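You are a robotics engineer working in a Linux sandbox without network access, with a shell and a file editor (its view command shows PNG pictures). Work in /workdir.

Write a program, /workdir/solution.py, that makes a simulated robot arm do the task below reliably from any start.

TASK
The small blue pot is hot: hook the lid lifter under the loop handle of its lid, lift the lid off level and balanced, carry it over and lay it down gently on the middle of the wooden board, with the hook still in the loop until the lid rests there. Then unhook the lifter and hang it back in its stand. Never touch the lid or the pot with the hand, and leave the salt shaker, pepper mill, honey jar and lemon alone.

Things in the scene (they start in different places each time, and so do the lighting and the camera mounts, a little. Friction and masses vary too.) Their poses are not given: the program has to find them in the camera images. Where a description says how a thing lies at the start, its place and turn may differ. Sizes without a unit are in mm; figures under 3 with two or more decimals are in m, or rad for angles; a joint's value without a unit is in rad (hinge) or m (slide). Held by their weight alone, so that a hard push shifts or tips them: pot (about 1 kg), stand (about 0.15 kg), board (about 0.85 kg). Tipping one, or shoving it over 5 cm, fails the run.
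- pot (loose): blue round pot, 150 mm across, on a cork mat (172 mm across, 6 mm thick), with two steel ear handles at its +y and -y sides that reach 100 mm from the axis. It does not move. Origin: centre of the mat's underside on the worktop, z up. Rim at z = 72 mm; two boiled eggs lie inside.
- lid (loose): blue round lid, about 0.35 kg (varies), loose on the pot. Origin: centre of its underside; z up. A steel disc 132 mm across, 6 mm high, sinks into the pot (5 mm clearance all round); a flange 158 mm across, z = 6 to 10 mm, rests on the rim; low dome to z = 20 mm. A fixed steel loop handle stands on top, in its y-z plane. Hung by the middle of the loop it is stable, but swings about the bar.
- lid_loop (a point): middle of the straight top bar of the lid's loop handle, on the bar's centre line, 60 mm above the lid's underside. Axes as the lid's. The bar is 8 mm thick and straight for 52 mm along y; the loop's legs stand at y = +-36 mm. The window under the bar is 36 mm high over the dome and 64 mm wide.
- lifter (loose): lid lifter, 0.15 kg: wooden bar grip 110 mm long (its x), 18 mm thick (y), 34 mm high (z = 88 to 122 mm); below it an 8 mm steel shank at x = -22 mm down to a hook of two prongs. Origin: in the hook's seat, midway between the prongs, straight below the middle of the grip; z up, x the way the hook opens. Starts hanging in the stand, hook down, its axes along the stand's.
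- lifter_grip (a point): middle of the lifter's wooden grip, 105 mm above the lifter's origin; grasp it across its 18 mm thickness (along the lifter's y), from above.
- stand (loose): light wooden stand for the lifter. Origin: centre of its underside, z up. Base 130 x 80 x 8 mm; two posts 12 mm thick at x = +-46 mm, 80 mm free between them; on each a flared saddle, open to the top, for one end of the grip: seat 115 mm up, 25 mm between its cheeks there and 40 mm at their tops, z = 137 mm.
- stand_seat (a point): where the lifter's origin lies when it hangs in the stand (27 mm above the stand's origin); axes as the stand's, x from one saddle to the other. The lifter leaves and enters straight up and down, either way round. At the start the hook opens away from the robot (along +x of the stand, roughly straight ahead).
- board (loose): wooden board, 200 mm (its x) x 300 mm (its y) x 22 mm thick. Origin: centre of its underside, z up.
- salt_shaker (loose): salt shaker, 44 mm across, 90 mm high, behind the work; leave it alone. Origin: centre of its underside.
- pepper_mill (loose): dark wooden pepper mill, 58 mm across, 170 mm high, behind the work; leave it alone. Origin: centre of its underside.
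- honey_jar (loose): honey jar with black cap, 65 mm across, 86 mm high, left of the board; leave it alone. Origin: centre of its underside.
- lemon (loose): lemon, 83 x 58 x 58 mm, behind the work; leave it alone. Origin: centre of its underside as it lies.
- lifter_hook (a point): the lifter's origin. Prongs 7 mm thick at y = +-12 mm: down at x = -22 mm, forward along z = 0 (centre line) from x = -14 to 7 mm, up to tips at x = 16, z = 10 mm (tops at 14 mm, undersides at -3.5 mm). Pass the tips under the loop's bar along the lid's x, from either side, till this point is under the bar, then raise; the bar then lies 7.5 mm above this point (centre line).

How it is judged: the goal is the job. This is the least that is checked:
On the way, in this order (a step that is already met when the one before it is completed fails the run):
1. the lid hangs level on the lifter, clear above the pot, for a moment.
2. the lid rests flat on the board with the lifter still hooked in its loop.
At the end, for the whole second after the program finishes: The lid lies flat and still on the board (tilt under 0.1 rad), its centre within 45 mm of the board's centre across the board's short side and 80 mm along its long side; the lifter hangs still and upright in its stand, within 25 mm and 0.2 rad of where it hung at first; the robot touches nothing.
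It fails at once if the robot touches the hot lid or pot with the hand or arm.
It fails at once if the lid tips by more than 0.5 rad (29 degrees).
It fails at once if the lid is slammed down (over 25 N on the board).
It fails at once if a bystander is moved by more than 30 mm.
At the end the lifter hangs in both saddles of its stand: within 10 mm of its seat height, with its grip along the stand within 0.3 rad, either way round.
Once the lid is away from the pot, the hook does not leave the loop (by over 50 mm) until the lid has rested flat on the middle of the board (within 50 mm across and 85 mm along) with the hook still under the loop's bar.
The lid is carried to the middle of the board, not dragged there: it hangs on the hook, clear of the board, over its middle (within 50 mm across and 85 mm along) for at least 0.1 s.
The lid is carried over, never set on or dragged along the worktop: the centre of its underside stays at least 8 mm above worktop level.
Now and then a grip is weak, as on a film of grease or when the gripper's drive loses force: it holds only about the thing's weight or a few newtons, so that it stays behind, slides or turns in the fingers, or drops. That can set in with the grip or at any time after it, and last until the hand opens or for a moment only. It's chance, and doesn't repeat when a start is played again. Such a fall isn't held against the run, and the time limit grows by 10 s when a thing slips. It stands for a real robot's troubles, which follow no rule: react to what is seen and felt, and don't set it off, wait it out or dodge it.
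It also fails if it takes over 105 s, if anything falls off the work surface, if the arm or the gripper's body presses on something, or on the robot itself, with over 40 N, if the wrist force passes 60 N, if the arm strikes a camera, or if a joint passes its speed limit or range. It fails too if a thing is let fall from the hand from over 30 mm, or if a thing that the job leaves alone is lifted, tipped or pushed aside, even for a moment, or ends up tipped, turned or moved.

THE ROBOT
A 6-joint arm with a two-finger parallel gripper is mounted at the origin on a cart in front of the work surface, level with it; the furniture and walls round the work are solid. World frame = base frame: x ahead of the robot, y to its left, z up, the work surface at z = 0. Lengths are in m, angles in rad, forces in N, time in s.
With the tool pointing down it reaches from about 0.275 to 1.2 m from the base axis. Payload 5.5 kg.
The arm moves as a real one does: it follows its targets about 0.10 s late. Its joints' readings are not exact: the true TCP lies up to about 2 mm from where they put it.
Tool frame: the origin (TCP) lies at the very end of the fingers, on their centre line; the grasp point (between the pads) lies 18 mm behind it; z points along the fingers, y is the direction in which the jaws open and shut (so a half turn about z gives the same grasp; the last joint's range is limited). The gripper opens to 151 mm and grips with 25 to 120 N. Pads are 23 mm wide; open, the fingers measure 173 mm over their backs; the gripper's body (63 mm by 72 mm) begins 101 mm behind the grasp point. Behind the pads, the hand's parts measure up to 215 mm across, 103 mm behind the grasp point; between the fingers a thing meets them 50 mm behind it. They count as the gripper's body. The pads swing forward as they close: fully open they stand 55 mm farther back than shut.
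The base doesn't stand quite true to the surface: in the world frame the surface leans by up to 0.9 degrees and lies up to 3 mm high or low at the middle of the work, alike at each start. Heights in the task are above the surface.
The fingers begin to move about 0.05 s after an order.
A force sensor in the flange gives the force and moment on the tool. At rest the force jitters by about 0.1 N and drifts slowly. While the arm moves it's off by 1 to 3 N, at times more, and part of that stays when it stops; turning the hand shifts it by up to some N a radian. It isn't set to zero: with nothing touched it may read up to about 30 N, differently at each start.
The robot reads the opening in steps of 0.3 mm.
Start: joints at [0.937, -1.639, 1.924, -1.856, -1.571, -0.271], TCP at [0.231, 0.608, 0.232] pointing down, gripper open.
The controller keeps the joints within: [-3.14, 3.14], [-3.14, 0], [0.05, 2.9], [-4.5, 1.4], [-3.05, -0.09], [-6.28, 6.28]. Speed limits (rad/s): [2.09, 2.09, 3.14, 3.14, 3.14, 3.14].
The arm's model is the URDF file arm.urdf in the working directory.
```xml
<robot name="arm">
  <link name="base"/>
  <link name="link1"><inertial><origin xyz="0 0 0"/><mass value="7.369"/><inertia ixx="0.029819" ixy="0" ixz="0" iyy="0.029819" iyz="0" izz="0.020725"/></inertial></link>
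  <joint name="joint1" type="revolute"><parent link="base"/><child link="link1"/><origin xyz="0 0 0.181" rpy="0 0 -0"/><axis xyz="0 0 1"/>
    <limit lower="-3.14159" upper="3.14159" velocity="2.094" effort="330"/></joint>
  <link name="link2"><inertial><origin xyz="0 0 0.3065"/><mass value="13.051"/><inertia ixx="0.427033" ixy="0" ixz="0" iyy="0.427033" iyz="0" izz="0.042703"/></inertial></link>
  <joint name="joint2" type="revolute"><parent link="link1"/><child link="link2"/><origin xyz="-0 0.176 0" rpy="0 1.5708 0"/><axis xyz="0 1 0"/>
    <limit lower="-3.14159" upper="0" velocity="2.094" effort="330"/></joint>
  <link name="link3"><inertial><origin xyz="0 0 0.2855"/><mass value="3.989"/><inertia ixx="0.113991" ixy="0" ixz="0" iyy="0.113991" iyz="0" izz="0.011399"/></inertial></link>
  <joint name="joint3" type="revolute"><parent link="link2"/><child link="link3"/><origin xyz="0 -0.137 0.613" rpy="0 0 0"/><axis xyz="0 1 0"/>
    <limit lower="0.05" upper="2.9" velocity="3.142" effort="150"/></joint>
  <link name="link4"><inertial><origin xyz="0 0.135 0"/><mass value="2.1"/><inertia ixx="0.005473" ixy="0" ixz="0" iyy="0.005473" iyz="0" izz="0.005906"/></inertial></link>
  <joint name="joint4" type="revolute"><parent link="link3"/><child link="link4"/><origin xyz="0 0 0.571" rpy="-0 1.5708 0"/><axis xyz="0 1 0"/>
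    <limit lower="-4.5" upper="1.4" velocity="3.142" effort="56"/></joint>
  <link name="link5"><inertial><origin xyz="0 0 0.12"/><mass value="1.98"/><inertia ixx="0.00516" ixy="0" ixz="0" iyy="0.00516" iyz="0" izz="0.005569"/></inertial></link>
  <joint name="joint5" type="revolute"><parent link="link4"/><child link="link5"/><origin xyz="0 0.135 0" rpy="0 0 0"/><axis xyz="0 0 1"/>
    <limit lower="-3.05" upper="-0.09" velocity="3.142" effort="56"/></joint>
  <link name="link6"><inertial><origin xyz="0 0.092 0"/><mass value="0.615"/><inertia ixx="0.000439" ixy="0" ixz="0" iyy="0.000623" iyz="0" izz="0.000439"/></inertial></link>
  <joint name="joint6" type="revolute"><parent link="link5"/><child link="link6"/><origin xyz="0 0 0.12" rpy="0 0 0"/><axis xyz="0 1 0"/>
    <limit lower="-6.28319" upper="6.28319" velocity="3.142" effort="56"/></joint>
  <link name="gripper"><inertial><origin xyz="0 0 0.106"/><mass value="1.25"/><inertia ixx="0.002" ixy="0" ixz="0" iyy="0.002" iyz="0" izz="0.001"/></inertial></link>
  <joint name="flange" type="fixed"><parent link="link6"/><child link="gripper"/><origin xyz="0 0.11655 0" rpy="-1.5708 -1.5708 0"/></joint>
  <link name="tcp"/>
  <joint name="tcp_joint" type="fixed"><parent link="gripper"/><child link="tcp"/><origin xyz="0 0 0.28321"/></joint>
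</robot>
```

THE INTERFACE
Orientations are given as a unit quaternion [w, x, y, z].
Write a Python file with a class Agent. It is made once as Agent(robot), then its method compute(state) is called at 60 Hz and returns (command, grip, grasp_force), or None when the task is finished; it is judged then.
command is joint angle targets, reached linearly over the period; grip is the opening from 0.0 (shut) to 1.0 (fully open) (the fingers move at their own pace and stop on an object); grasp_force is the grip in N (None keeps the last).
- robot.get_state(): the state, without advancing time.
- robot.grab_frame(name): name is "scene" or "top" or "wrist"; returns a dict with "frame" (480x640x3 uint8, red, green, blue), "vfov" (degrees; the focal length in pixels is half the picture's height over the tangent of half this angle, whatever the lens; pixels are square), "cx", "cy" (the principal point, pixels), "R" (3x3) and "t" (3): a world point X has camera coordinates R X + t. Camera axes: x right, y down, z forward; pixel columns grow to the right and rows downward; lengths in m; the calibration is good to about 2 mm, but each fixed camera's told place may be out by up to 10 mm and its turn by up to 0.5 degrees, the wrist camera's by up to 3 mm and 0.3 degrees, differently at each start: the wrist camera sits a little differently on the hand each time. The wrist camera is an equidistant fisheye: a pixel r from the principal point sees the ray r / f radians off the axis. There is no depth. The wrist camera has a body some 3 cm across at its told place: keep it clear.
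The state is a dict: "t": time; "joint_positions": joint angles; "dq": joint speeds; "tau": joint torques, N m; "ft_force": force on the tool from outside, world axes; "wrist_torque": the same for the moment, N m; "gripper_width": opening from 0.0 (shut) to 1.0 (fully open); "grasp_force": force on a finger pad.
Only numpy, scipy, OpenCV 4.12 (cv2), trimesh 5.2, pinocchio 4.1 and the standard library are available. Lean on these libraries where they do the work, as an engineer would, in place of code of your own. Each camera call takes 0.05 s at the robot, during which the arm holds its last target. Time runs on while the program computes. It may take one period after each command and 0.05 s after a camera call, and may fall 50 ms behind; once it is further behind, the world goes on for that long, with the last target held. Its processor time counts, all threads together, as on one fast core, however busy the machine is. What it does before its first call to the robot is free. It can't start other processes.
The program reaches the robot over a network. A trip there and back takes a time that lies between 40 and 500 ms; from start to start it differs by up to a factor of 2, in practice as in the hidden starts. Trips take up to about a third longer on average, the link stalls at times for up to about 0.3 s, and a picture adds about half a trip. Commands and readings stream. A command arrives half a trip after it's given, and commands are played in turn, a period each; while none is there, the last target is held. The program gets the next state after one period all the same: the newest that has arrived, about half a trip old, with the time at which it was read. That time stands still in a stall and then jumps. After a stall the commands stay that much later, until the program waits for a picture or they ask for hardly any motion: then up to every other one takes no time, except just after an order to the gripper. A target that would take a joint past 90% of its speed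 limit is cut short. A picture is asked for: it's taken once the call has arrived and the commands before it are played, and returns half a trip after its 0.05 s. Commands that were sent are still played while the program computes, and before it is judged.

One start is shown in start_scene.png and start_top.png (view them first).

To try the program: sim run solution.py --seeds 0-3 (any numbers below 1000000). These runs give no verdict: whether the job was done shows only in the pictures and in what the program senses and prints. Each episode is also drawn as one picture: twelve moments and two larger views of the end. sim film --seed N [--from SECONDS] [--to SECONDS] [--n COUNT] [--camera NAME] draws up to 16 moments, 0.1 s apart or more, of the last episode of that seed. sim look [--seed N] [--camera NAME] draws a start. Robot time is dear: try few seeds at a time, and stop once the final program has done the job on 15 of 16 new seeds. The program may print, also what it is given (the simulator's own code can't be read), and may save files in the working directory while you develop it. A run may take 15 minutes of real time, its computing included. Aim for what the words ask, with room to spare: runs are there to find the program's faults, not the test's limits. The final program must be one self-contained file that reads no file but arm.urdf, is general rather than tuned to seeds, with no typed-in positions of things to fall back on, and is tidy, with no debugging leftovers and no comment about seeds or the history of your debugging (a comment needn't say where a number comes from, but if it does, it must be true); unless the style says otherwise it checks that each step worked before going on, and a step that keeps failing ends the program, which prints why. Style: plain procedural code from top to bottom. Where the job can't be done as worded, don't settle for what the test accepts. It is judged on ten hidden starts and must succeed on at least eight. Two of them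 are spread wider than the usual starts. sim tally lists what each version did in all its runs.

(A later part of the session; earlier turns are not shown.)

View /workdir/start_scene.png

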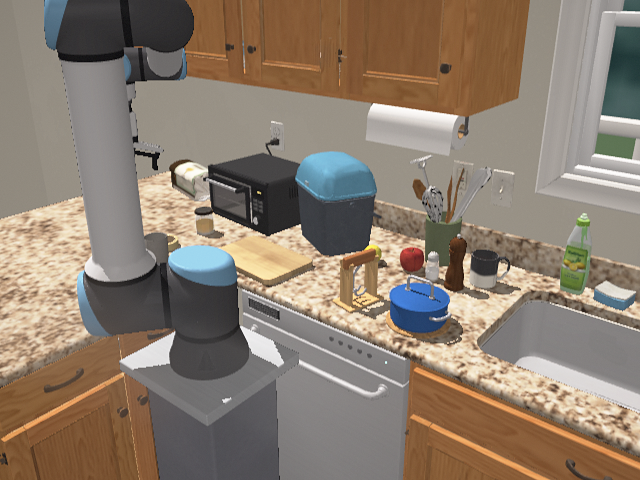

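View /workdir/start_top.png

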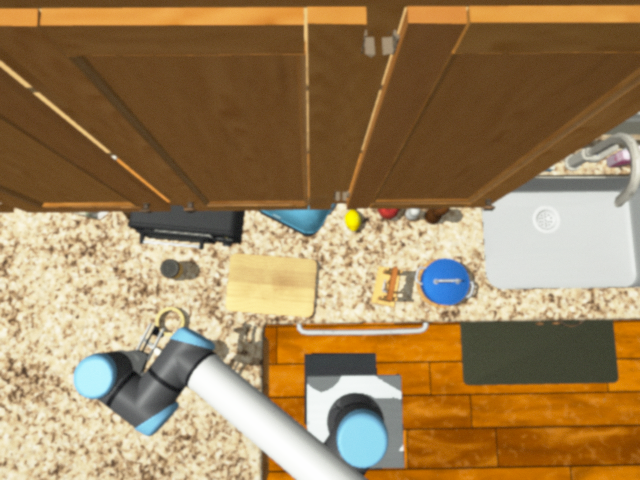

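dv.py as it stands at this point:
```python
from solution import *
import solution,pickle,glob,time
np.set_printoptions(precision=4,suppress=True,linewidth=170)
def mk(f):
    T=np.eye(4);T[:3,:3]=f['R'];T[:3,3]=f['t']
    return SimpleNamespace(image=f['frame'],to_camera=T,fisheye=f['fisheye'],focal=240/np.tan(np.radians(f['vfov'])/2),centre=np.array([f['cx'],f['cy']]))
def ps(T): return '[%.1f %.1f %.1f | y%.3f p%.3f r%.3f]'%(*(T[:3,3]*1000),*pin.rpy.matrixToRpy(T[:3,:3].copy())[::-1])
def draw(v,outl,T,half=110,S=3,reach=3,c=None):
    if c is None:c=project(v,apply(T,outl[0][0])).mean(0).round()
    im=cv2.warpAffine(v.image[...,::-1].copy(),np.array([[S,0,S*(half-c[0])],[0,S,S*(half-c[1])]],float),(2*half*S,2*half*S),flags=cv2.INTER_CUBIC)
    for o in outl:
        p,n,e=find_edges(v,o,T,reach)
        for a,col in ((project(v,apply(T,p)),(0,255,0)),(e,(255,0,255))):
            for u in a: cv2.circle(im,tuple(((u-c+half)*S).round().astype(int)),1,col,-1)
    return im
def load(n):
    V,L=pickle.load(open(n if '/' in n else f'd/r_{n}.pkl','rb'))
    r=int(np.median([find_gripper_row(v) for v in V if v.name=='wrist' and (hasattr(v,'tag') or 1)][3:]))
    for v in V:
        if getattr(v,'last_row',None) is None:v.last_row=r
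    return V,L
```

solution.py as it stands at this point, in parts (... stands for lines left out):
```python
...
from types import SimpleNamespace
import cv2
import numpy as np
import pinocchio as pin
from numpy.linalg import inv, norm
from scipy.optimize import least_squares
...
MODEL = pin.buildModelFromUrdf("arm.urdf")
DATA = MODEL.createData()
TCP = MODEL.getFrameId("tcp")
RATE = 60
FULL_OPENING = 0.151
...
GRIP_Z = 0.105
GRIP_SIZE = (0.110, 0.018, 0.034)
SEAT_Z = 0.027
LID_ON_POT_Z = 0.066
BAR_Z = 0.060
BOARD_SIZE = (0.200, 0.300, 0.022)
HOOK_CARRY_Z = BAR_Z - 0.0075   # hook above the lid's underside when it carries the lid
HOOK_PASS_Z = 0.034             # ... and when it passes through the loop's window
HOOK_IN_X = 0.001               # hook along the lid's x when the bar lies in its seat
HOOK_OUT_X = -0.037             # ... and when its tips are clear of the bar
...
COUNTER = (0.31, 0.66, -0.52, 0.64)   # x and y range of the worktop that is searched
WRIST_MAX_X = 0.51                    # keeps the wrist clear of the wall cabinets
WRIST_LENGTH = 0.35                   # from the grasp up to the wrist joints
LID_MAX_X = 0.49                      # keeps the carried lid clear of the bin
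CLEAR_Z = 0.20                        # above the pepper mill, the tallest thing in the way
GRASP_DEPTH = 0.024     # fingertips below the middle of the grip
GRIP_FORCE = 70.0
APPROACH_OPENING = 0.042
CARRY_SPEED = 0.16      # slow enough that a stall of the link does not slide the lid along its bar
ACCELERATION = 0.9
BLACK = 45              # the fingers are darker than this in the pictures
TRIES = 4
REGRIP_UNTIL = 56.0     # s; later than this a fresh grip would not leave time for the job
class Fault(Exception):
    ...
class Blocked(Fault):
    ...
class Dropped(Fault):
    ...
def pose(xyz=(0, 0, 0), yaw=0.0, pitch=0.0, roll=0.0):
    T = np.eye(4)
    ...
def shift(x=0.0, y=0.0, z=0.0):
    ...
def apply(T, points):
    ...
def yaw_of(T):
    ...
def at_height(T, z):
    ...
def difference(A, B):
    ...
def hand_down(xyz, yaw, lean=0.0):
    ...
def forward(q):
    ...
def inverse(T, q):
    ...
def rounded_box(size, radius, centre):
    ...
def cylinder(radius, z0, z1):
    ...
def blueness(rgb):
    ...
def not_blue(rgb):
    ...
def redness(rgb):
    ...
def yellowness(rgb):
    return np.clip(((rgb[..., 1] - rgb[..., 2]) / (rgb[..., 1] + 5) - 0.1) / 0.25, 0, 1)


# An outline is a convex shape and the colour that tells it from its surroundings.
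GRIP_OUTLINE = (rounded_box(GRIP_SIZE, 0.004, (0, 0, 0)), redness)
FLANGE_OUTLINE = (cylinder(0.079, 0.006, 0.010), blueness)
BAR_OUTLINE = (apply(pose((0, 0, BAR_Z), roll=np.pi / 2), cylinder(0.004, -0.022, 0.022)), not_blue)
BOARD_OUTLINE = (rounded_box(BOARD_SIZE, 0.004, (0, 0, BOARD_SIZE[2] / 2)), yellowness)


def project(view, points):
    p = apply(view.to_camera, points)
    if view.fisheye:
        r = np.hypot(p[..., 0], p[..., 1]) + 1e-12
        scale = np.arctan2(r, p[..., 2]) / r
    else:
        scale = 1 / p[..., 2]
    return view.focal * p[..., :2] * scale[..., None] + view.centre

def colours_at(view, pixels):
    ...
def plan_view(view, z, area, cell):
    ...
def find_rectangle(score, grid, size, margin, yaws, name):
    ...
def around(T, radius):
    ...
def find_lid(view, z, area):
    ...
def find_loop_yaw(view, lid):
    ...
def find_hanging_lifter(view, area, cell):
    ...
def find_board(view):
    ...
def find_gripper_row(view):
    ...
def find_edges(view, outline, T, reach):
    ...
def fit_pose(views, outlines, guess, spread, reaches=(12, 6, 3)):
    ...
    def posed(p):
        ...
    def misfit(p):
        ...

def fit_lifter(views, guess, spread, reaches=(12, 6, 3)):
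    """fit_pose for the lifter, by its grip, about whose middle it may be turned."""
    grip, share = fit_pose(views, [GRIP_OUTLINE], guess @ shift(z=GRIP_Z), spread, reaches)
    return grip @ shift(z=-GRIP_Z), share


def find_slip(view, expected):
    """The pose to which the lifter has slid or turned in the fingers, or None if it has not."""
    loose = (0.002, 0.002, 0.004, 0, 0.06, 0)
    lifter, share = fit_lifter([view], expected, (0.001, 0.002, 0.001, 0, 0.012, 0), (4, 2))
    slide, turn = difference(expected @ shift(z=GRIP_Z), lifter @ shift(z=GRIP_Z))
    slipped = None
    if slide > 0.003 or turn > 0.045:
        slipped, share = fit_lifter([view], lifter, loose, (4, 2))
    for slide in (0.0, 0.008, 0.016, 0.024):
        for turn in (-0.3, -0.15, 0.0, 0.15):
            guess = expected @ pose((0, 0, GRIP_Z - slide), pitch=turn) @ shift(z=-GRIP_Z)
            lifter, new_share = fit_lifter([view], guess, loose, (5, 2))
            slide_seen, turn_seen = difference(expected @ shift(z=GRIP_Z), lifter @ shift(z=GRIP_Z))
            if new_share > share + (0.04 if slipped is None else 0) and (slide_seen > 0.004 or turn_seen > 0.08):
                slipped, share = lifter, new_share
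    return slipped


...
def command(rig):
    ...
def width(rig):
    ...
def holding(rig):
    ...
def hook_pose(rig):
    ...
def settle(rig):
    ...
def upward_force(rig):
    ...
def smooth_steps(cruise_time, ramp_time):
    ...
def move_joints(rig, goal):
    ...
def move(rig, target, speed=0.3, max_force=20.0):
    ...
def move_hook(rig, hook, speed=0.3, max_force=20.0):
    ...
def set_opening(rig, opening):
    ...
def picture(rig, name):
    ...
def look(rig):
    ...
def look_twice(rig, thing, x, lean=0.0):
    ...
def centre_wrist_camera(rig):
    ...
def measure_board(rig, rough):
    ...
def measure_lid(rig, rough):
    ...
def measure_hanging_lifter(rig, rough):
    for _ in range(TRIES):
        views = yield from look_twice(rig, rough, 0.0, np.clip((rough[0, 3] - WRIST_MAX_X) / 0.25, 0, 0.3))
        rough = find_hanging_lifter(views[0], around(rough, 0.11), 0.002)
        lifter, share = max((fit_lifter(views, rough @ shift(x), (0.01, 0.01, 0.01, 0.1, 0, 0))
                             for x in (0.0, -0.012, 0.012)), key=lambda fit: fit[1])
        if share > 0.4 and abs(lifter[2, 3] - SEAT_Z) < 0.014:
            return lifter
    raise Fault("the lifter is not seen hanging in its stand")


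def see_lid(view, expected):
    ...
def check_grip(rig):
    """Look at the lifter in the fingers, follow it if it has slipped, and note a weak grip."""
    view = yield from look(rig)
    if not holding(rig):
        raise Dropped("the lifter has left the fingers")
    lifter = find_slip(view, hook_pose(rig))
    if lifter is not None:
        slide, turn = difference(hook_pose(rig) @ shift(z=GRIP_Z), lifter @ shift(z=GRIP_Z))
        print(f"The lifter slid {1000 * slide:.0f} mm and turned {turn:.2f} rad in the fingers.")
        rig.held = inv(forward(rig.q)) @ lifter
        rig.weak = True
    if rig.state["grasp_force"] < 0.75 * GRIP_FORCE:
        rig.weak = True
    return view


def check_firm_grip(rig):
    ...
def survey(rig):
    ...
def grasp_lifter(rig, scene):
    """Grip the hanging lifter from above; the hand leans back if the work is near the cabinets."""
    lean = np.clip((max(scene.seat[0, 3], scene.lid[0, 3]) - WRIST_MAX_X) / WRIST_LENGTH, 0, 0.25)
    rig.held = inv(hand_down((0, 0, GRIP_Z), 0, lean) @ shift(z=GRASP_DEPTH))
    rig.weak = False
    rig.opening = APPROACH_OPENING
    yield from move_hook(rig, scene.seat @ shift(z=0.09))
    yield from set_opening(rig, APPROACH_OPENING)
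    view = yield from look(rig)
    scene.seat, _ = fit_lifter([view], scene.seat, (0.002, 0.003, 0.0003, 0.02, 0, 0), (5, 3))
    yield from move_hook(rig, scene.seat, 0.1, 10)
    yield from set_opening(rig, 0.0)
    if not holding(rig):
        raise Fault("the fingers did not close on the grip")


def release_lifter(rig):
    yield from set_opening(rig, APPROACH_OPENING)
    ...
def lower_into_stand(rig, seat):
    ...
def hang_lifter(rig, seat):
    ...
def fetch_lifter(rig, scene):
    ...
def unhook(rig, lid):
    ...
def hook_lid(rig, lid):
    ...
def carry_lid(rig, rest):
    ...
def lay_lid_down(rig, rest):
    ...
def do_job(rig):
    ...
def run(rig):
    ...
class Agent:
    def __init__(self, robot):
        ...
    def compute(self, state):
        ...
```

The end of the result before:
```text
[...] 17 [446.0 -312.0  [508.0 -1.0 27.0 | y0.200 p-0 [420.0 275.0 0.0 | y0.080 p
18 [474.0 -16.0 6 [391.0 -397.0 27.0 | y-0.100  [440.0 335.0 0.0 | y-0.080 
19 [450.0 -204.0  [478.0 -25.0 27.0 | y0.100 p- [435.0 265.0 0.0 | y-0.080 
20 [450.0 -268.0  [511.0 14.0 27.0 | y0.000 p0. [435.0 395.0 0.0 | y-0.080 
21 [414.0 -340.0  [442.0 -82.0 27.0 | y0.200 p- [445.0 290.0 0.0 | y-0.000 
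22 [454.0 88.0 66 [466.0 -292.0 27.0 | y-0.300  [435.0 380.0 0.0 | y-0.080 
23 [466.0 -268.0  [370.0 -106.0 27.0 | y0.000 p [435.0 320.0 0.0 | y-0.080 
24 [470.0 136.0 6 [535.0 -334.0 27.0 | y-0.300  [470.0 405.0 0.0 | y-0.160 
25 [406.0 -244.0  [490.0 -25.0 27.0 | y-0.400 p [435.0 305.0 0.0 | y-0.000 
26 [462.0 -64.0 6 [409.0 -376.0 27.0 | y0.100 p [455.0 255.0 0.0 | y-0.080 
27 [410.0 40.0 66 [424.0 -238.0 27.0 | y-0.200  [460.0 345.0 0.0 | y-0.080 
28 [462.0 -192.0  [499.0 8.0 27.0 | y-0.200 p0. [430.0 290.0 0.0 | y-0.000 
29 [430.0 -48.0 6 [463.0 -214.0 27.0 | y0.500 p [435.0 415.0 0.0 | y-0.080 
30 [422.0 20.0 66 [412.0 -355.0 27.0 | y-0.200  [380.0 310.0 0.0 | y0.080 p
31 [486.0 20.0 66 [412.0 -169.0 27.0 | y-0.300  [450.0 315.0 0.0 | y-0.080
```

```bash
cd /workdir; python3 - <<'E'
from dv import *
G=shift(z=GRIP_Z)
V,L=load('bf38a6')
H=[v for v in V if hasattr(v,'fit')];first=inv(forward(H[0].q))@H[0].lifter
ims=[]
for i,v in enumerate(H):
    e=forward(v.q)@first
    l,s=fit_lifter([v],e,(.002,.002,.004,0,.06,0),(5,2));l2,s2=fit_lifter([v],e,(.001,.002,.001,0,.012,0),(4,2))
    print(i,ps(inv(e@G)@l@G),'%.2f'%s,ps(inv(e@G)@l2@G),'%.2f'%s2)
    if i in(6,8,10,11,12,13):ims.append(draw(v,[GRIP_OUTLINE],l@G,half=100,S=6,c=np.array([305,272]))[:,440:760])
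cv2.imwrite('m.png',np.hstack(ims))
E
```

View /workdir/m.png

```text
0 [2.9 0.2 -6.5 | y0.000 p-0.145 r-0.000] 0.38 [2.5 0.2 -1.1 | y0.000 p-0.002 r0.000] 0.37
1 [0.1 0.2 -1.8 | y0.000 p0.036 r0.000] 0.73 [0.2 0.2 -2.0 | y0.000 p0.031 r-0.000] 0.73
2 [0.2 0.2 -2.4 | y0.000 p0.037 r0.000] 0.61 [0.1 0.2 -2.2 | y0.000 p0.034 r0.000] 0.62
3 [0.1 0.1 -14.7 | y0.000 p0.048 r0.000] 0.66 [-0.1 0.1 -14.0 | y0.000 p0.010 r0.000] 0.68
4 [-0.2 0.1 -13.2 | y0.000 p0.033 r-0.000] 0.57 [-0.2 0.1 -13.5 | y0.000 p0.026 r-0.000] 0.60
5 [-0.3 0.2 -13.1 | y0.000 p0.037 r0.000] 0.70 [-0.2 0.2 -13.3 | y0.000 p0.029 r0.000] 0.68
6 [0.0 0.2 -1.9 | y0.000 p0.035 r0.000] 0.73 [0.1 0.2 -2.0 | y0.000 p0.031 r0.000] 0.73
7 [0.1 0.1 -2.3 | y0.000 p0.032 r0.000] 0.61 [0.2 0.1 -2.4 | y0.000 p0.030 r0.000] 0.61
8 [0.3 0.1 -2.8 | y0.000 p0.015 r0.000] 0.72 [0.3 0.1 -3.0 | y0.000 p0.008 r0.000] 0.70
9 [0.1 0.1 -2.3 | y0.000 p0.027 r-0.000] 0.72 [0.1 0.1 -2.5 | y0.000 p0.022 r0.000] 0.73
10 [0.2 0.1 -2.7 | y0.000 p0.021 r0.000] 0.70 [0.2 0.1 -2.7 | y0.000 p0.016 r0.000] 0.70
11 [-0.1 0.2 -3.3 | y0.000 p0.022 r0.000] 0.72 [-0.1 0.2 -3.5 | y0.000 p0.013 r0.000] 0.71
12 [-0.2 -0.1 -3.1 | y0.000 p0.016 r0.000] 0.53 [-0.2 -0.1 -3.3 | y0.000 p0.010 r0.000] 0.53
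13 [0.1 -0.0 -2.6 | y0.000 p0.018 r0.000] 0.61 [0.2 -0.0 -2.8 | y0.000 p0.011 r0.000] 0.59
14 [0.1 -0.0 -2.6 | y0.000 p0.019 r-0.000] 0.62 [0.2 -0.0 -2.8 | y0.000 p0.010 r0.000] 0.64
15 [-0.0 0.1 -1.9 | y0.000 p0.026 r0.000] 0.70 [0.1 0.0 -2.3 | y0.000 p0.017 r0.000] 0.68
16 [0.2 0.2 -24.7 | y0.000 p0.045 r0.000] 0.49 [-0.0 0.2 -22.8 | y0.000 p0.002 r0.000] 0.42
17 [0.5 0.2 -25.8 | y0.000 p0.047 r0.000] 0.63 [0.2 0.2 -23.6 | y0.000 p0.004 r0.000] 0.53
```

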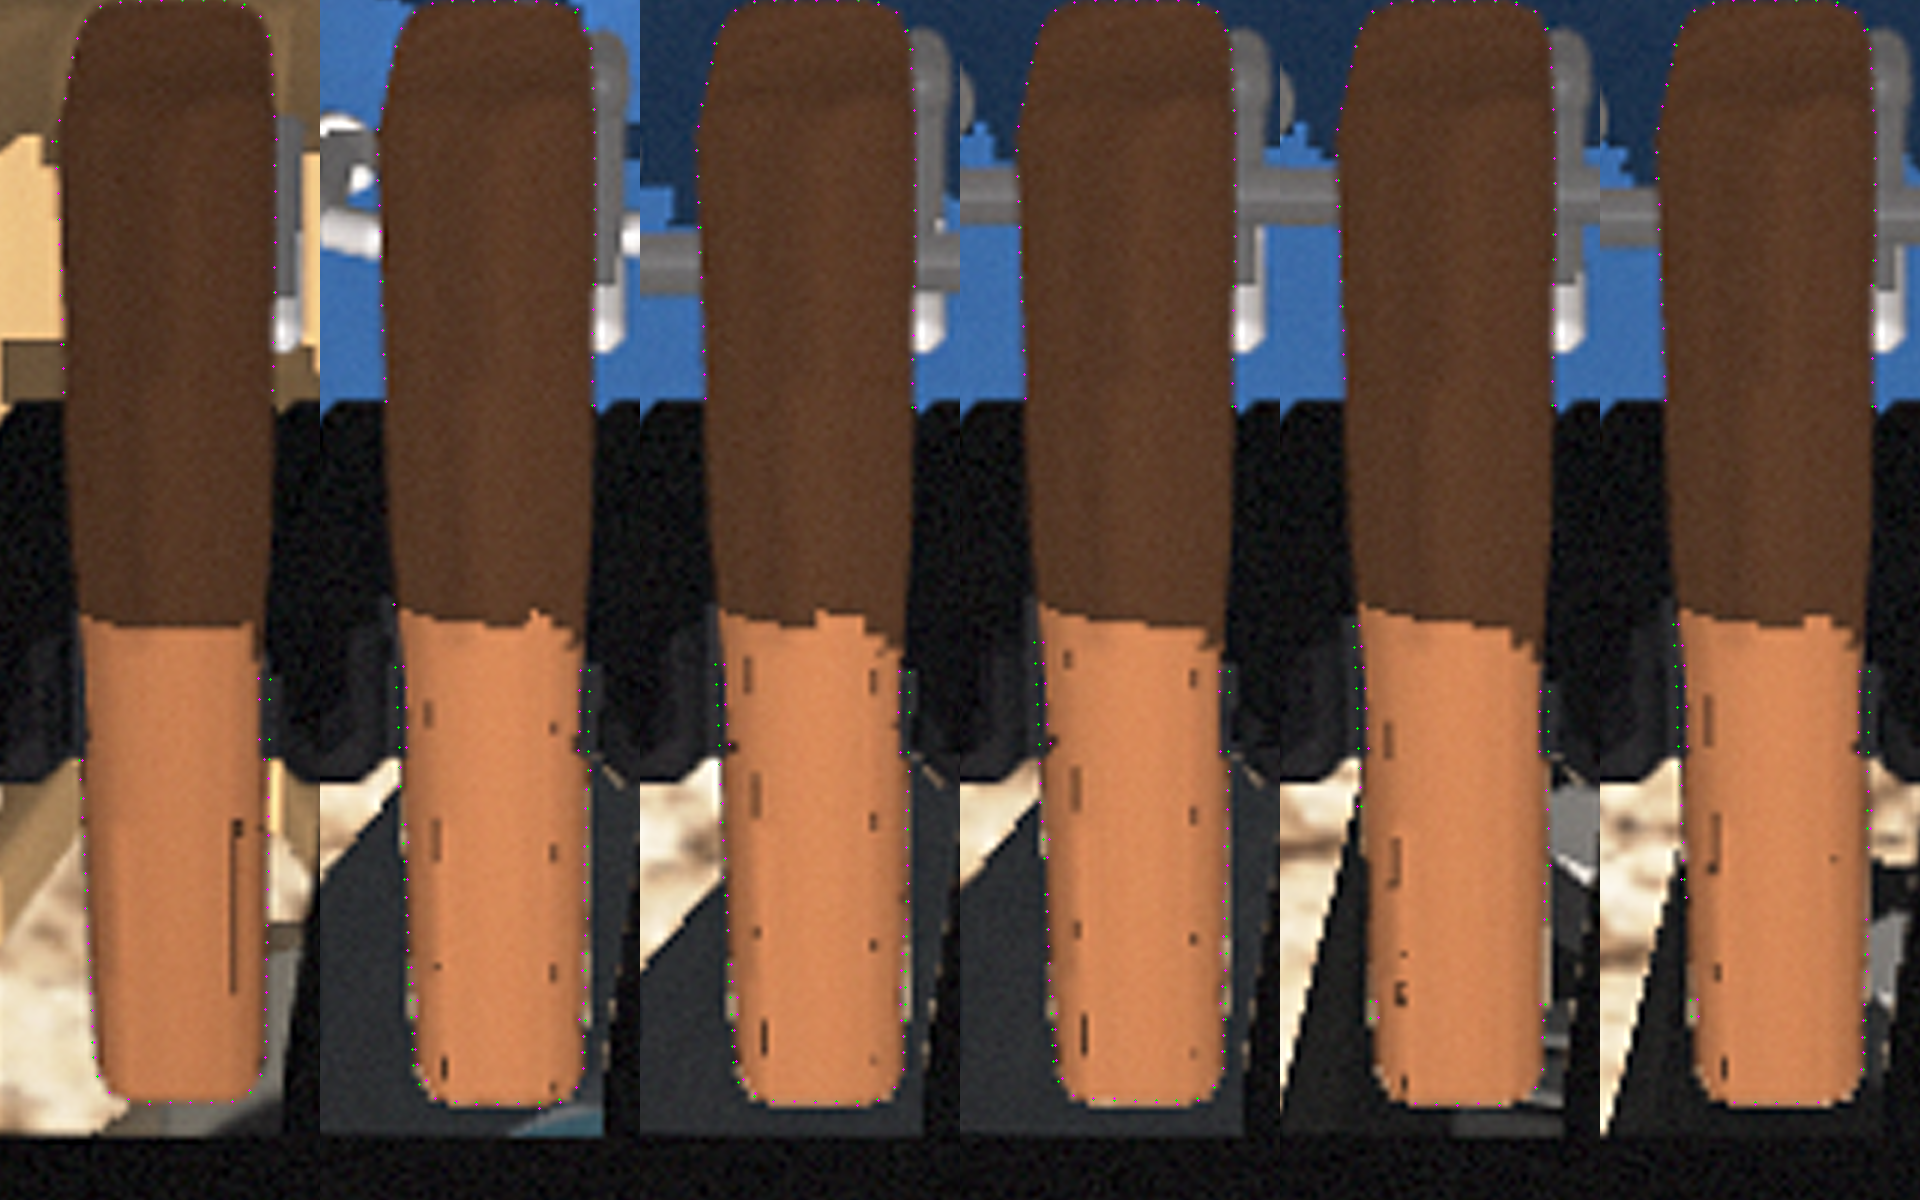

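```bash
cd /workdir; python3 - <<'E'
s=open('part1.py').read()
a=s.index('def find_slip')
s=s[:a]+'''def slip_between(before, after):
    """How far the middle of the lifter's grip has moved, and how far the lifter has turned."""
    return difference(before @ shift(z=GRIP_Z), after @ shift(z=GRIP_Z))


def find_slip(view, expected):
    """The pose to which the lifter has slid or turned in the fingers, or None if it has not."""
    slide, turn = slip_between(expected, fit_lifter([view], expected, FIRM_SPREAD, (4, 2))[0])
    lifter, share = fit_lifter([view], expected, SLIP_SPREAD, (5, 3, 2))
    slipped = lifter if slide > 0.0028 or turn > 0.045 else None

    # A large slip is out of the reach of those fits, so try some as starting points.
    to_beat = share + (0.06 if slipped is None else 0.01)
    for slide in (0.0, 0.008, 0.016, 0.024):
        for turn in (-0.3, -0.15, 0.0, 0.15):
            guess = expected @ pose((0, 0, GRIP_Z - slide), pitch=turn) @ shift(z=-GRIP_Z)
            lifter, share = fit_lifter([view], guess, SLIP_SPREAD, (5, 2))
            if share > to_beat:
                slipped, to_beat = lifter, share
    return slipped
'''
s=s.replace('''BOARD_SIZE[2] / 2)), yellowness)
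''','''BOARD_SIZE[2] / 2)), yellowness)

# How far the lifter may be from its expected pose in the fingers: x, y, z, yaw, pitch, roll.
FIRM_SPREAD = (0.001, 0.002, 0.001, 0, 0.012, 0)
SLIP_SPREAD = (0.002, 0.002, 0.004, 0, 0.06, 0)
''')
open('part1.py','w').write(s)
s=open('part2.py').read()
s=s.replace("difference(hook_pose(rig) @ shift(z=GRIP_Z), lifter @ shift(z=GRIP_Z))","slip_between(hook_pose(rig), lifter)")
s=s.replace("for x in (0.0, -0.012, 0.012))","for x in (0.0, -0.01, 0.01, -0.02, 0.02))")
s=s.replace('''        raise Fault("the fingers did not close on the grip")
''','''        raise Fault("the fingers did not close on the grip")
    view = yield from look(rig)
    scene.seat, _ = fit_lifter([view], scene.seat, FIRM_SPREAD, (4, 2))
    rig.held = inv(forward(rig.q)) @ scene.seat
''')
s=s.replace('''        views = yield from look_twice(rig, rough, 0.0, np.clip((rough[0, 3] - WRIST_MAX_X) / 0.25, 0, 0.3))
''','''        lean = np.clip((rough[0, 3] - WRIST_MAX_X) / 0.25, 0, 0.3)
        views = yield from look_twice(rig, rough, 0.0, lean)
''')
open('part2.py','w').write(s)
E
cat part1.py part2.py > solution.py
sed -i 's/r=int(np.median(\(.*\)\[3:\]))/r=int(max(\1[3:]))/' dv.py
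python3 - <<'E'
from dv import *
G=shift(z=GRIP_Z)
for n in sorted(glob.glob('d/r_*')):
  V,L=load(n);o=[V[0].last_row];first=None
  for v in V:
    if hasattr(v,'tag') and v.tag!='open':
      tool=forward(v.q)
      if first is None or (n[4:10] in('bf38a6','984a9e') and 25<v.t<26 or 52<v.t<54 and n[4:10]=='bf38a6' or n[4:10]=='984a9e' and 24<v.t<25):
        first=inv(tool)@fit_lifter([v],v.lifter,FIRM_SPREAD,(4,2))[0];continue
      e=tool@first
      a,b=slip_between(e,fit_lifter([v],e,FIRM_SPREAD,(4,2))[0]);r=find_slip(v,e)
      o.append('%.1f/%.2f'%(a*1e3,b)+('' if r is None else ' SLIP'+ps(inv(e@G)@r@G)))
  print(n[4:10],*o)
E
cat solution.py tail.py > dev.py; sim run dev.py --seeds 100-107 > o2.txt; grep -vE "printed|drawn|measure_b|grasp_l|fetch_l|carry_l| unhook" o2.txt | cut -c1-120
```

```text
0285aa 365
0896f9 362 0.8/0.00 0.8/0.00 0.8/0.00 1.5/0.00 1.4/0.00 0.7/0.00 0.7/0.00 0.9/0.00 0.8/0.00
0b88fe 352 0.3/0.00 0.9/0.00 0.7/0.00 0.8/0.00 0.7/0.00 0.2/0.00 0.2/0.00 0.2/0.00 0.3/0.00 0.8/0.00 0.6/0.00 0.6/0.00 0.8/0.00 0.4/0.00 0.2/0.00 0.3/0.00 0.3/0.00 0.1/0.00
11d78f 362 0.5/0.00 1.1/0.00 1.1/0.00 3.7/0.00 SLIP[-0.4 0.3 -4.3 | y0.000 p-0.007 r-0.000] 3.5/0.00 SLIP[-0.5 0.0 -3.6 | y0.000 p-0.000 r0.000] 3.1/0.00 SLIP[-0.2 0.1 -3.3 | y0.000 p-0.003 r0.000] 2.8/0.00 SLIP[-0.2 0.1 -3.2 | y0.000 p-0.005 r0.000] 3.3/0.00 SLIP[-0.2 0.3 -3.3 | y0.000 p0.003 r0.000]
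194697 364
20b327 364 0.6/0.00 0.7/0.00 0.6/0.00 1.1/0.00 1.2/0.00 0.7/0.00 0.6/0.00 0.7/0.00 0.0/0.00
2176ea 365 0.6/0.00 0.7/0.00 0.6/0.00 1.1/0.00 1.0/0.00 0.6/0.00 0.6/0.00 0.5/0.00 0.1/0.00
2938b6 354 0.6/0.00 0.5/0.00 0.5/0.00 1.0/0.00 1.0/0.00 0.7/0.00 0.6/0.00 0.6/0.00 0.7/0.00
32f8f9 363 0.8/0.00 0.8/0.00 0.8/0.00 1.4/0.00 1.2/0.00 0.7/0.00 0.9/0.00 0.9/0.00 SLIP[-0.3 0.3 -0.7 | y0.000 p0.002 r0.000] 0.9/0.00
38df87 352 0.7/0.00 0.7/0.00 0.6/0.00 1.1/0.00 1.0/0.00 0.5/0.00 0.7/0.00 0.6/0.00 0.7/0.00
426da4 364 0.6/0.00 0.7/0.00 0.6/0.00 0.9/0.00 0.8/0.00 0.5/0.00 0.5/0.00 0.6/0.00 0.7/0.00
984a9e 357 0.4/0.00 1.0/0.00 0.4/0.00 0.9/0.00
bdf482 361 0.6/0.01 0.9/0.00 0.7/0.00 0.9/0.00 1.4/0.00 1.1/0.01 0.9/0.00 0.7/0.01 0.9/0.01
bf38a6 359 0.6/0.00 11.5/0.00 SLIP[0.4 -0.1 -11.9 | y0.000 p-0.017 r0.000] 11.2/0.00 SLIP[0.2 -0.1 -11.6 | y0.000 p-0.008 r0.000] 11.2/0.00 SLIP[0.4 -0.0 -11.9 | y0.000 p-0.010 r-0.000] 0.3/0.00 0.3/0.00 0.4/0.00 0.3/0.00 1.1/0.00 1.0/0.01 0.3/0.00 0.3/0.00 0.2/0.00 20.7/0.00 SLIP[0.3 -0.0 -22.7 | y0.000 p0.002 r0.000] 23.8/0.01 SLIP[0.4 0.0 -23.1 | y0.000 p0.001 r0.000]
e799b5 361 0.6/0.00 0.9/0.00 0.8/0.00 1.5/0.00 1.1/0.00 0.5/0.00 0.6/0.00 0.7/0.00 0.7/0.00
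eca79c 362 0.5/0.00 0.7/0.00 0.7/0.00 0.8/0.00 1.0/0.00 0.9/0.00 0.6/0.00 0.9/0.00 0.6/0.00 0.3/0.00
ef9bac 362 0.7/0.00 0.7/0.00 0.7/0.00 1.2/0.00 1.4/0.00 0.8/0.00 0.7/0.00 0.8/0.00 0.8/0.00
f9f483 365 0.7/0.00 0.7/0.00 0.7/0.00 1.2/0.00 0.9/0.00 0.6/0.00 0.7/0.00 0.7/0.00 0.7/0.00
seed 100: ran (56.67 s, 1.9 s of it while the program computed)
  peaks (forces smoothed over 0.04 s; joint_speed as a share of its limit): {'wrist_N': 10.06, 'joint_speed': 0.44}
      9.8 measure_lid [500.1 -109.3 65.6 | y-0.260 p0.000 r0.000] F [ 20.9 -17.  -10.3] pad 0
      12.9 measure_hanging_lifter [455.3 -297.4 29.7 | y0.294 p-0.000 r0.000] F [ 20.6 -16.3 -10.4] pad 0
         lid [-0.0 -0.5 -0.6 | y0.000 p0.000 r0.000]
         lid [1.2 -0.1 -5.6 | y0.000 p0.000 r0.000]
      27.6 hook_lid  F [ 21.6 -17.8 -14.8] pad 72
    The lifter slid 4 mm and turned 0.03 rad in the fingers.
         lid [0.7 -0.7 -5.9 | y0.000 p0.000 r0.000]
         lid [-1.1 -0.9 -2.2 | y0.000 p0.000 r0.000]
      36.2 lay_lid_down [425.1 328.4 17.8 | y-0.260 p0.000 r0.000] F [ 21.4 -18.1 -11.5] pad 73
         lid [0.2 0.1 0.7 | y0.000 p0.000 r0.000]
      51.0 lower_into_stand  F [ 17.8 -14.9  -0.4] pad 75
      54.8 measure_hanging_lifter [456.2 -297.5 29.0 | y0.291 p-0.000 r0.000] F [ 20.2 -16.2  -9.9] pad 0
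    Done: the lid lies on the board and the lifter hangs in its stand.
    d/r_3c502c.pkl
seed 101: ran (56.91 s, 1.65 s of it while the program computed)
  peaks (forces smoothed over 0.04 s; joint_speed as a share of its limit): {'wrist_N': 9.33, 'joint_speed': 0.44}
      10.4 measure_lid [476.8 -351.8 66.5 | y0.055 p-0.000 r0.000] F [ 15.1 -36.1  -7.2] pad 0
      13.9 measure_hanging_lifter [438.7 -99.5 29.2 | y-0.206 p0.000 r0.000] F [ 14.1 -35.1  -7.4] pad 0
         lid [0.2 0.4 -0.2 | y0.000 p-0.000 r0.000]
         lid [0.1 0.9 -4.0 | y0.000 p-0.000 r0.000]
      27.9 hook_lid  F [ 15.1 -36.1 -13.6] pad 70
         lid [-0.1 0.1 -4.0 | y0.000 p-0.000 r0.000]
         lid [-0.3 -0.0 -4.0 | y0.000 p-0.000 r0.000]
      38.3 lay_lid_down [466.1 355.9 18.5 | y0.055 p-0.000 r0.000] F [ 15.2 -35.9  -8.9] pad 71
         lid [0.3 0.4 0.6 | y0.000 p-0.000 r0.000]
      51.4 lower_into_stand  F [ 11.8 -33.4   0.6] pad 72
      55.1 measure_hanging_lifter [438.9 -99.6 29.0 | y-0.205 p0.000 r0.000] F [ 14.4 -34.6  -7.3] pad 0
    Done: the lid lies on the board and the lifter hangs in its stand.
    d/r_06884c.pkl
seed 102: ran (56.57 s, 1.88 s of it while the program computed)
  peaks (forces smoothed over 0.04 s; joint_speed as a share of its limit): {'wrist_N': 7.03, 'joint_speed': 0.44}
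      9.7 measure_lid [495.2 -80.8 62.3 | y0.068 p-0.000 r0.000] F [ 16.8 -13.   -2.1] pad 0
      13.1 measure_hanging_lifter [554.3 -372.0 26.9 | y-0.024 p0.000 r0.000] F [ 16.8 -13.   -2.5] pad 0
         lid [0.4 -0.1 -0.1 | y0.000 p-0.000 r0.000]
         lid [0.1 0.4 -3.1 | y0.000 p-0.000 r0.000]
      28.1 hook_lid  F [ 16.8 -13.1  -7.5] pad 70
         lid [0.4 -0.2 -3.2 | y0.000 p-0.000 r0.000]
         lid [-0.0 -0.3 -3.0 | y0.000 p-0.000 r0.000]
      36.8 lay_lid_down [417.9 342.3 15.2 | y0.068 p-0.000 r0.000] F [ 16.6 -13.4  -3.9] pad 70
         lid [0.4 0.3 0.1 | y0.000 p-0.000 r0.000]
      50.9 lower_into_stand  F [ 15.7 -12.4   2.8] pad 71
      54.7 measure_hanging_lifter [554.1 -372.1 26.8 | y-0.022 p0.000 r0.000] F [ 16.7 -13.2  -2.5] pad 0
    Done: the lid lies on the board and the lifter hangs in its stand.
    d/r_4a0c95.pkl
seed 103: ran (54.38 s, 1.68 s of it while the program computed)
  peaks (forces smoothed over 0.04 s; joint_speed as a share of its limit): {'wrist_N': 8.09, 'joint_speed': 0.44}
      9.6 measure_lid [495.0 -237.5 65.4 | y0.244 p-0.000 r0.000] F [ 0.3  3.4 19. ] pad 0
      13.0 measure_hanging_lifter [532.6 35.9 27.7 | y0.268 p-0.000 r0.000] F [-0.3  2.9 19.4] pad 0
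         lid [0.2 0.6 -0.1 | y0.000 p-0.000 r0.000]
         lid [0.1 1.1 -3.4 | y0.000 p-0.000 r0.000]
      27.1 hook_lid  F [-0.1  3.3 13.7] pad 70
         lid [-0.3 0.5 -3.4 | y0.000 p-0.000 r0.000]
         lid [-0.4 0.4 -4.0 | y0.000 p-0.000 r0.000]
      36.2 lay_lid_down [463.1 315.6 18.1 | y0.244 p-0.000 r0.000] F [-0.3  3.  17.8] pad 71
         lid [0.4 0.2 0.3 | y0.000 p-0.000 r0.000]
      48.9 lower_into_stand  F [-1.8  3.6 25.4] pad 72
      52.6 measure_hanging_lifter [532.8 35.9 28.1 | y0.268 p-0.000 r0.000] F [ 0.   3.2 19.1] pad 0
    Done: the lid lies on the board and the lifter hangs in its stand.
    d/r_c57798.pkl
seed 104: ran (61.38 s, 2.56 s of it while the program computed)
  peaks (forces smoothed over 0.04 s; joint_speed as a share of its limit): {'wrist_N': 8.52, 'joint_speed': 0.44}
      8.5 measure_lid [478.6 90.1 64.9 | y-0.087 p0.000 r0.000] F [  0.8 -10.   13.3] pad 0
      11.9 measure_hanging_lifter [449.8 -329.7 29.8 | y-0.110 p0.000 r0.000] F [ 0.9 -9.4 13.2] pad 0
    The lifter slid 15 mm and turned 0.03 rad in the fingers.
    Taking the lifter again: the grip is weak.
      17.9 lower_into_stand  F [ 1.  -9.6 13.9] pad 6
      21.2 measure_hanging_lifter [449.6 -330.0 29.3 | y-0.110 p0.000 r0.000] F [ 1.3 -9.7 13.3] pad 0
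         lid [-0.1 -0.0 -0.5 | y0.000 p-0.000 r0.000]
         lid [-0.5 0.2 -3.5 | y0.000 p-0.000 r0.000]
      35.1 hook_lid  F [ 1.  -9.7  7.2] pad 70
         lid [-0.3 -0.2 -3.9 | y0.000 p-0.000 r0.000]
         lid [-0.5 -0.3 -3.8 | y0.000 p-0.000 r0.000]
      42.7 lay_lid_down [436.5 386.0 17.9 | y-0.087 p0.000 r0.000] F [ 1.3 -9.8 12. ] pad 71
         lid [0.2 0.2 0.0 | y0.000 p-0.000 r0.000]
      56.2 lower_into_stand  F [ 0.1 -8.9 19.4] pad 72
      59.6 measure_hanging_lifter [449.8 -330.1 29.2 | y-0.109 p0.000 r0.000] F [  1.1 -10.2  13.3] pad 0
    Done: the lid lies on the board and the lifter hangs in its stand.
    d/r_b80a28.pkl
seed 105: ran (53.78 s, 1.66 s of it while the program computed)
  peaks (forces smoothed over 0.04 s; joint_speed as a share of its limit): {'wrist_N': 8.75, 'joint_speed': 0.44}
      9.2 measure_lid [464.2 -63.8 65.5 | y-0.229 p0.000 r0.000] F [ 0.7 -1.3  9.9] pad 0
      12.3 measure_hanging_lifter [426.8 -242.9 28.9 | y0.175 p-0.000 r0.000] F [ 1.4 -2.2 10.3] pad 0
         lid [-0.1 0.7 -1.0 | y0.000 p0.000 r0.000]
         lid [-0.5 0.7 -3.7 | y0.000 p0.000 r0.000]
      26.4 hook_lid  F [ 1.  -0.5  4.6] pad 70
         lid [-0.4 0.1 -3.9 | y0.000 p-0.000 r0.000]
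         lid [-0.6 0.1 -5.0 | y0.000 p-0.000 r0.000]
      34.6 lay_lid_down [466.0 324.4 17.9 | y-0.229 p0.000 r0.000] F [1.4 0.1 8.8] pad 71
         lid [0.4 0.5 0.8 | y0.000 p-0.000 r0.000]
      48.3 lower_into_stand  F [-0.  -0.6 17. ] pad 72
      52.0 measure_hanging_lifter [426.8 -242.7 29.0 | y0.176 p-0.000 r0.000] F [ 1.3 -2.   9.8] pad 0
    Done: the lid lies on the board and the lifter hangs in its stand.
    d/r_245454.pkl
seed 106: ran (54.9 s, 1.92 s of it while the program computed)
  peaks (forces smoothed over 0.04 s; joint_speed as a share of its limit): {'wrist_N': 9.1, 'joint_speed': 0.44}
      9.7 measure_lid [531.1 -311.5 67.2 | y0.358 p-0.000 r0.000] F [-1.2 -9.3  2.2] pad 0
      13.1 measure_hanging_lifter [515.0 -16.0 28.2 | y-0.253 p0.000 r0.000] F [-1.9 -8.1  2.3] pad 0
         lid [0.2 -0.1 -0.5 | y0.000 p0.000 r0.000]
         lid [0.1 0.5 -2.9 | y0.000 p0.000 r0.000]
      26.7 hook_lid  F [ -1.3 -10.7  -2.5] pad 70
         lid [-3.7 0.0 -4.8 | y0.000 p0.000 r0.000]
         lid [0.5 -0.1 -3.2 | y0.000 p0.000 r0.000]
      37.1 lay_lid_down [464.8 335.6 18.9 | y0.358 p-0.000 r0.000] F [ -1.1 -10.1   1. ] pad 70
         lid [0.5 0.2 0.4 | y0.000 p0.000 r0.000]
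      49.7 lower_into_stand  F [-4.6 -7.4  9.3] pad 72
      53.1 measure_hanging_lifter [515.2 -16.4 28.2 | y-0.253 p0.000 r0.000] F [-2.  -8.4  2.2] pad 0
    Done: the lid lies on the board and the lifter hangs in its stand.
    d/r_288e9c.pkl
seed 107: ran (83.38 s, 2.46 s of it while the program computed)
  peaks (forces smoothed over 0.04 s; joint_speed as a share of its limit): {'wrist_N': 8.51, 'joint_speed': 0.44}
      9.4 measure_lid [500.0 -36.4 63.9 | y-0.171 p0.000 r0.000] F [-1.1 10.4  5.1] pad 0
      12.7 measure_hanging_lifter [428.1 -350.5 27.8 | y0.220 p-0.000 r0.000] F [-1.7 10.2  5.3] pad 0
    The lifter slid 5 mm and turned 0.00 rad in the fingers.
    Hanging the lifter back to start afresh: the grip is weak.
      33.5 lower_into_stand  F [-2.4 11.9 10.1] pad 74
      37.9 measure_lid [500.1 -36.3 63.9 | y-0.170 p0.000 r0.000] F [-1.   9.9  5.4] pad 0
      41.5 measure_hanging_lifter [428.5 -350.5 27.7 | y0.226 p-0.000 r0.000] F [-1.7 10.1  5.1] pad 0
         lid [-0.1 0.2 -1.2 | y0.000 p0.000 r0.000]
         lid [-0.5 0.2 -3.6 | y0.000 p0.000 r0.000]
      55.7 hook_lid  F [-0.5  9.6  0. ] pad 70
         lid [-0.4 0.1 -3.5 | y0.000 p-0.000 r0.000]
         lid [-0.5 0.1 -2.4 | y0.000 p-0.000 r0.000]
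      64.1 lay_lid_down [460.0 383.5 16.2 | y-0.170 p0.000 r0.000] F [-0.5  9.6  3.8] pad 71
         lid [0.4 0.4 0.3 | y0.000 p-0.000 r0.000]
      78.0 lower_into_stand  F [-2.8 11.7 11.9] pad 72
      81.6 measure_hanging_lifter [428.6 -350.4 27.8 | y0.229 p-0.000 r0.000] F [-1.7 10.7  5.5] pad 0
    Done: the lid lies on the board and the lifter hangs in its stand.
    d/r_d7653c.pkl
8 run
```

```bash
cd /workdir; python3 - <<'E'
from dv import *
G=shift(z=GRIP_Z)
for n in ('3c502c','b80a28','d7653c','06884c','4a0c95','c57798','245454','288e9c'):
  V,L=load(n);print(n,V[-1].last_row);last=None
  for st,c in L:
    k=(st['gripper_width']*151,st['grasp_force'])
    if k[0]<19 and c is not None and c[1]==0 and (last is None or abs(k[0]-last[0])>.6 or abs(k[1]-last[1])>3):
        print('  %.2f w%.1f f%.1f'%(st['t'],*k),'z %.1f'%(forward(st['joint_positions'])[2,3]*1e3),end=';');last=k
  print();print('  ',*['%.1f:%.1f/%.2f'%(v.t,*(np.array(slip_between(v.lifter,fit_lifter([v],v.lifter,FIRM_SPREAD,(4,2))[0]))*[1e3,1])) for v in V if hasattr(v,'fit')])
E
```

View /workdir/pics/film_30_107.png

```text
3c502c 365
  16.10 w18.3 f0.0 z 110.3;  16.12 w16.5 f50.1 z 110.5;  16.13 w15.8 f69.6 z 110.8;  16.65 w16.0 f60.6 z 110.7;  27.09 w15.8 f73.3 z 204.5;
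   17.3:0.9/0.00 19.3:0.6/0.00 21.4:0.5/0.00 23.3:0.7/0.00 25.2:0.6/0.00 27.6:2.7/0.01 33.9:2.8/0.00 36.2:0.4/0.00 38.7:0.7/0.00 43.4:0.4/0.00 45.8:0.6/0.00
b80a28 365
  14.73 w17.3 f25.6 z 110.6;  14.75 w15.8 f70.1 z 110.9;  15.15 w17.8 f5.9 z 110.7;  24.02 w17.3 f25.5 z 110.1;  24.03 w15.8 f70.1 z 110.4;
   15.8:15.3/0.00 25.1:0.5/0.00 26.7:0.5/0.00 29.4:0.6/0.00 31.2:0.5/0.00 32.9:0.5/0.00 35.1:1.0/0.00 40.3:1.0/0.00 42.7:0.5/0.00 45.1:0.4/0.00 50.0:0.6/0.00 52.2:0.7/0.00
d7653c 358
  15.70 w16.5 f50.0 z 108.8;  15.72 w15.8 f69.6 z 109.1;  20.30 w16.3 f53.9 z 281.3;  20.32 w17.0 f29.5 z 281.3;  20.33 w17.5 f18.0 z 281.3;  20.36 w17.5 f13.9 z 281.3;  20.45 w15.8 f73.5 z 281.3;  44.49 w18.3 f0.9 z 108.6;  44.52 w15.8 f69.6 z 109.0;
   16.8:0.8/0.00 18.6:0.5/0.00 20.9:2.7/0.00 22.9:3.1/0.00 26.2:0.5/0.00 28.5:0.2/0.00 45.7:0.7/0.00 47.5:0.4/0.00 49.9:0.5/0.00 51.7:0.6/0.00 53.5:0.8/0.00 55.7:0.9/0.00 61.9:0.9/0.00 64.1:0.5/0.00 66.6:0.5/0.00 71.5:0.4/0.00 73.8:0.8/0.00
06884c 365
  16.90 w17.3 f25.5 z 110.1;  16.92 w15.8 f69.9 z 110.4;
   18.0:0.4/0.01 19.9:0.7/0.01 22.1:0.7/0.00 24.0:0.7/0.00 25.8:0.5/0.00 27.9:1.1/0.00 35.8:1.2/0.00 38.3:0.5/0.00 40.8:0.5/0.00 44.8:0.6/0.01 47.1:0.5/0.00
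4a0c95 352
  16.33 w18.3 f0.0 z 107.9;  16.35 w16.5 f49.5 z 108.0;  16.37 w15.8 f69.6 z 108.4;
   17.6:0.6/0.00 19.5:1.0/0.00 21.8:0.9/0.00 23.8:0.6/0.00 25.6:0.6/0.00 28.1:1.0/0.00 34.2:1.1/0.00 36.8:0.9/0.00 39.3:0.8/0.00 44.3:1.2/0.00 46.8:0.7/0.00
c57798 363
  15.95 w18.3 f0.0 z 108.5;  15.97 w16.5 f49.9 z 108.6;  15.97 w15.8 f70.1 z 108.7;
   17.1:0.6/0.00 19.1:0.7/0.00 21.3:0.8/0.01 23.2:0.7/0.00 24.9:0.7/0.00 27.1:1.3/0.00 33.9:1.4/0.00 36.2:0.9/0.00 38.7:0.6/0.00 42.1:0.6/0.00 44.7:0.8/0.00
245454 359
  15.34 w18.3 f0.6 z 109.7;  15.36 w16.5 f50.2 z 109.9;  15.38 w15.8 f69.6 z 110.2;
   16.5:0.6/0.00 18.4:0.7/0.00 20.3:0.5/0.00 22.2:0.5/0.00 24.2:0.5/0.00 26.4:0.7/0.00 32.2:0.7/0.00 34.6:0.4/0.00 37.2:0.4/0.00 41.5:0.8/0.00 44.0:0.6/0.00
288e9c 361
  15.93 w16.5 f50.3 z 109.2;  15.94 w15.8 f69.9 z 109.4;
   16.9:0.7/0.00 18.8:0.8/0.00 21.1:0.9/0.00 22.9:0.8/0.00 24.5:0.8/0.00 26.7:1.1/0.00 34.7:1.6/0.00 37.1:1.2/0.00 39.6:0.8/0.00 43.2:0.9/0.00 45.5:0.8/0.00
```

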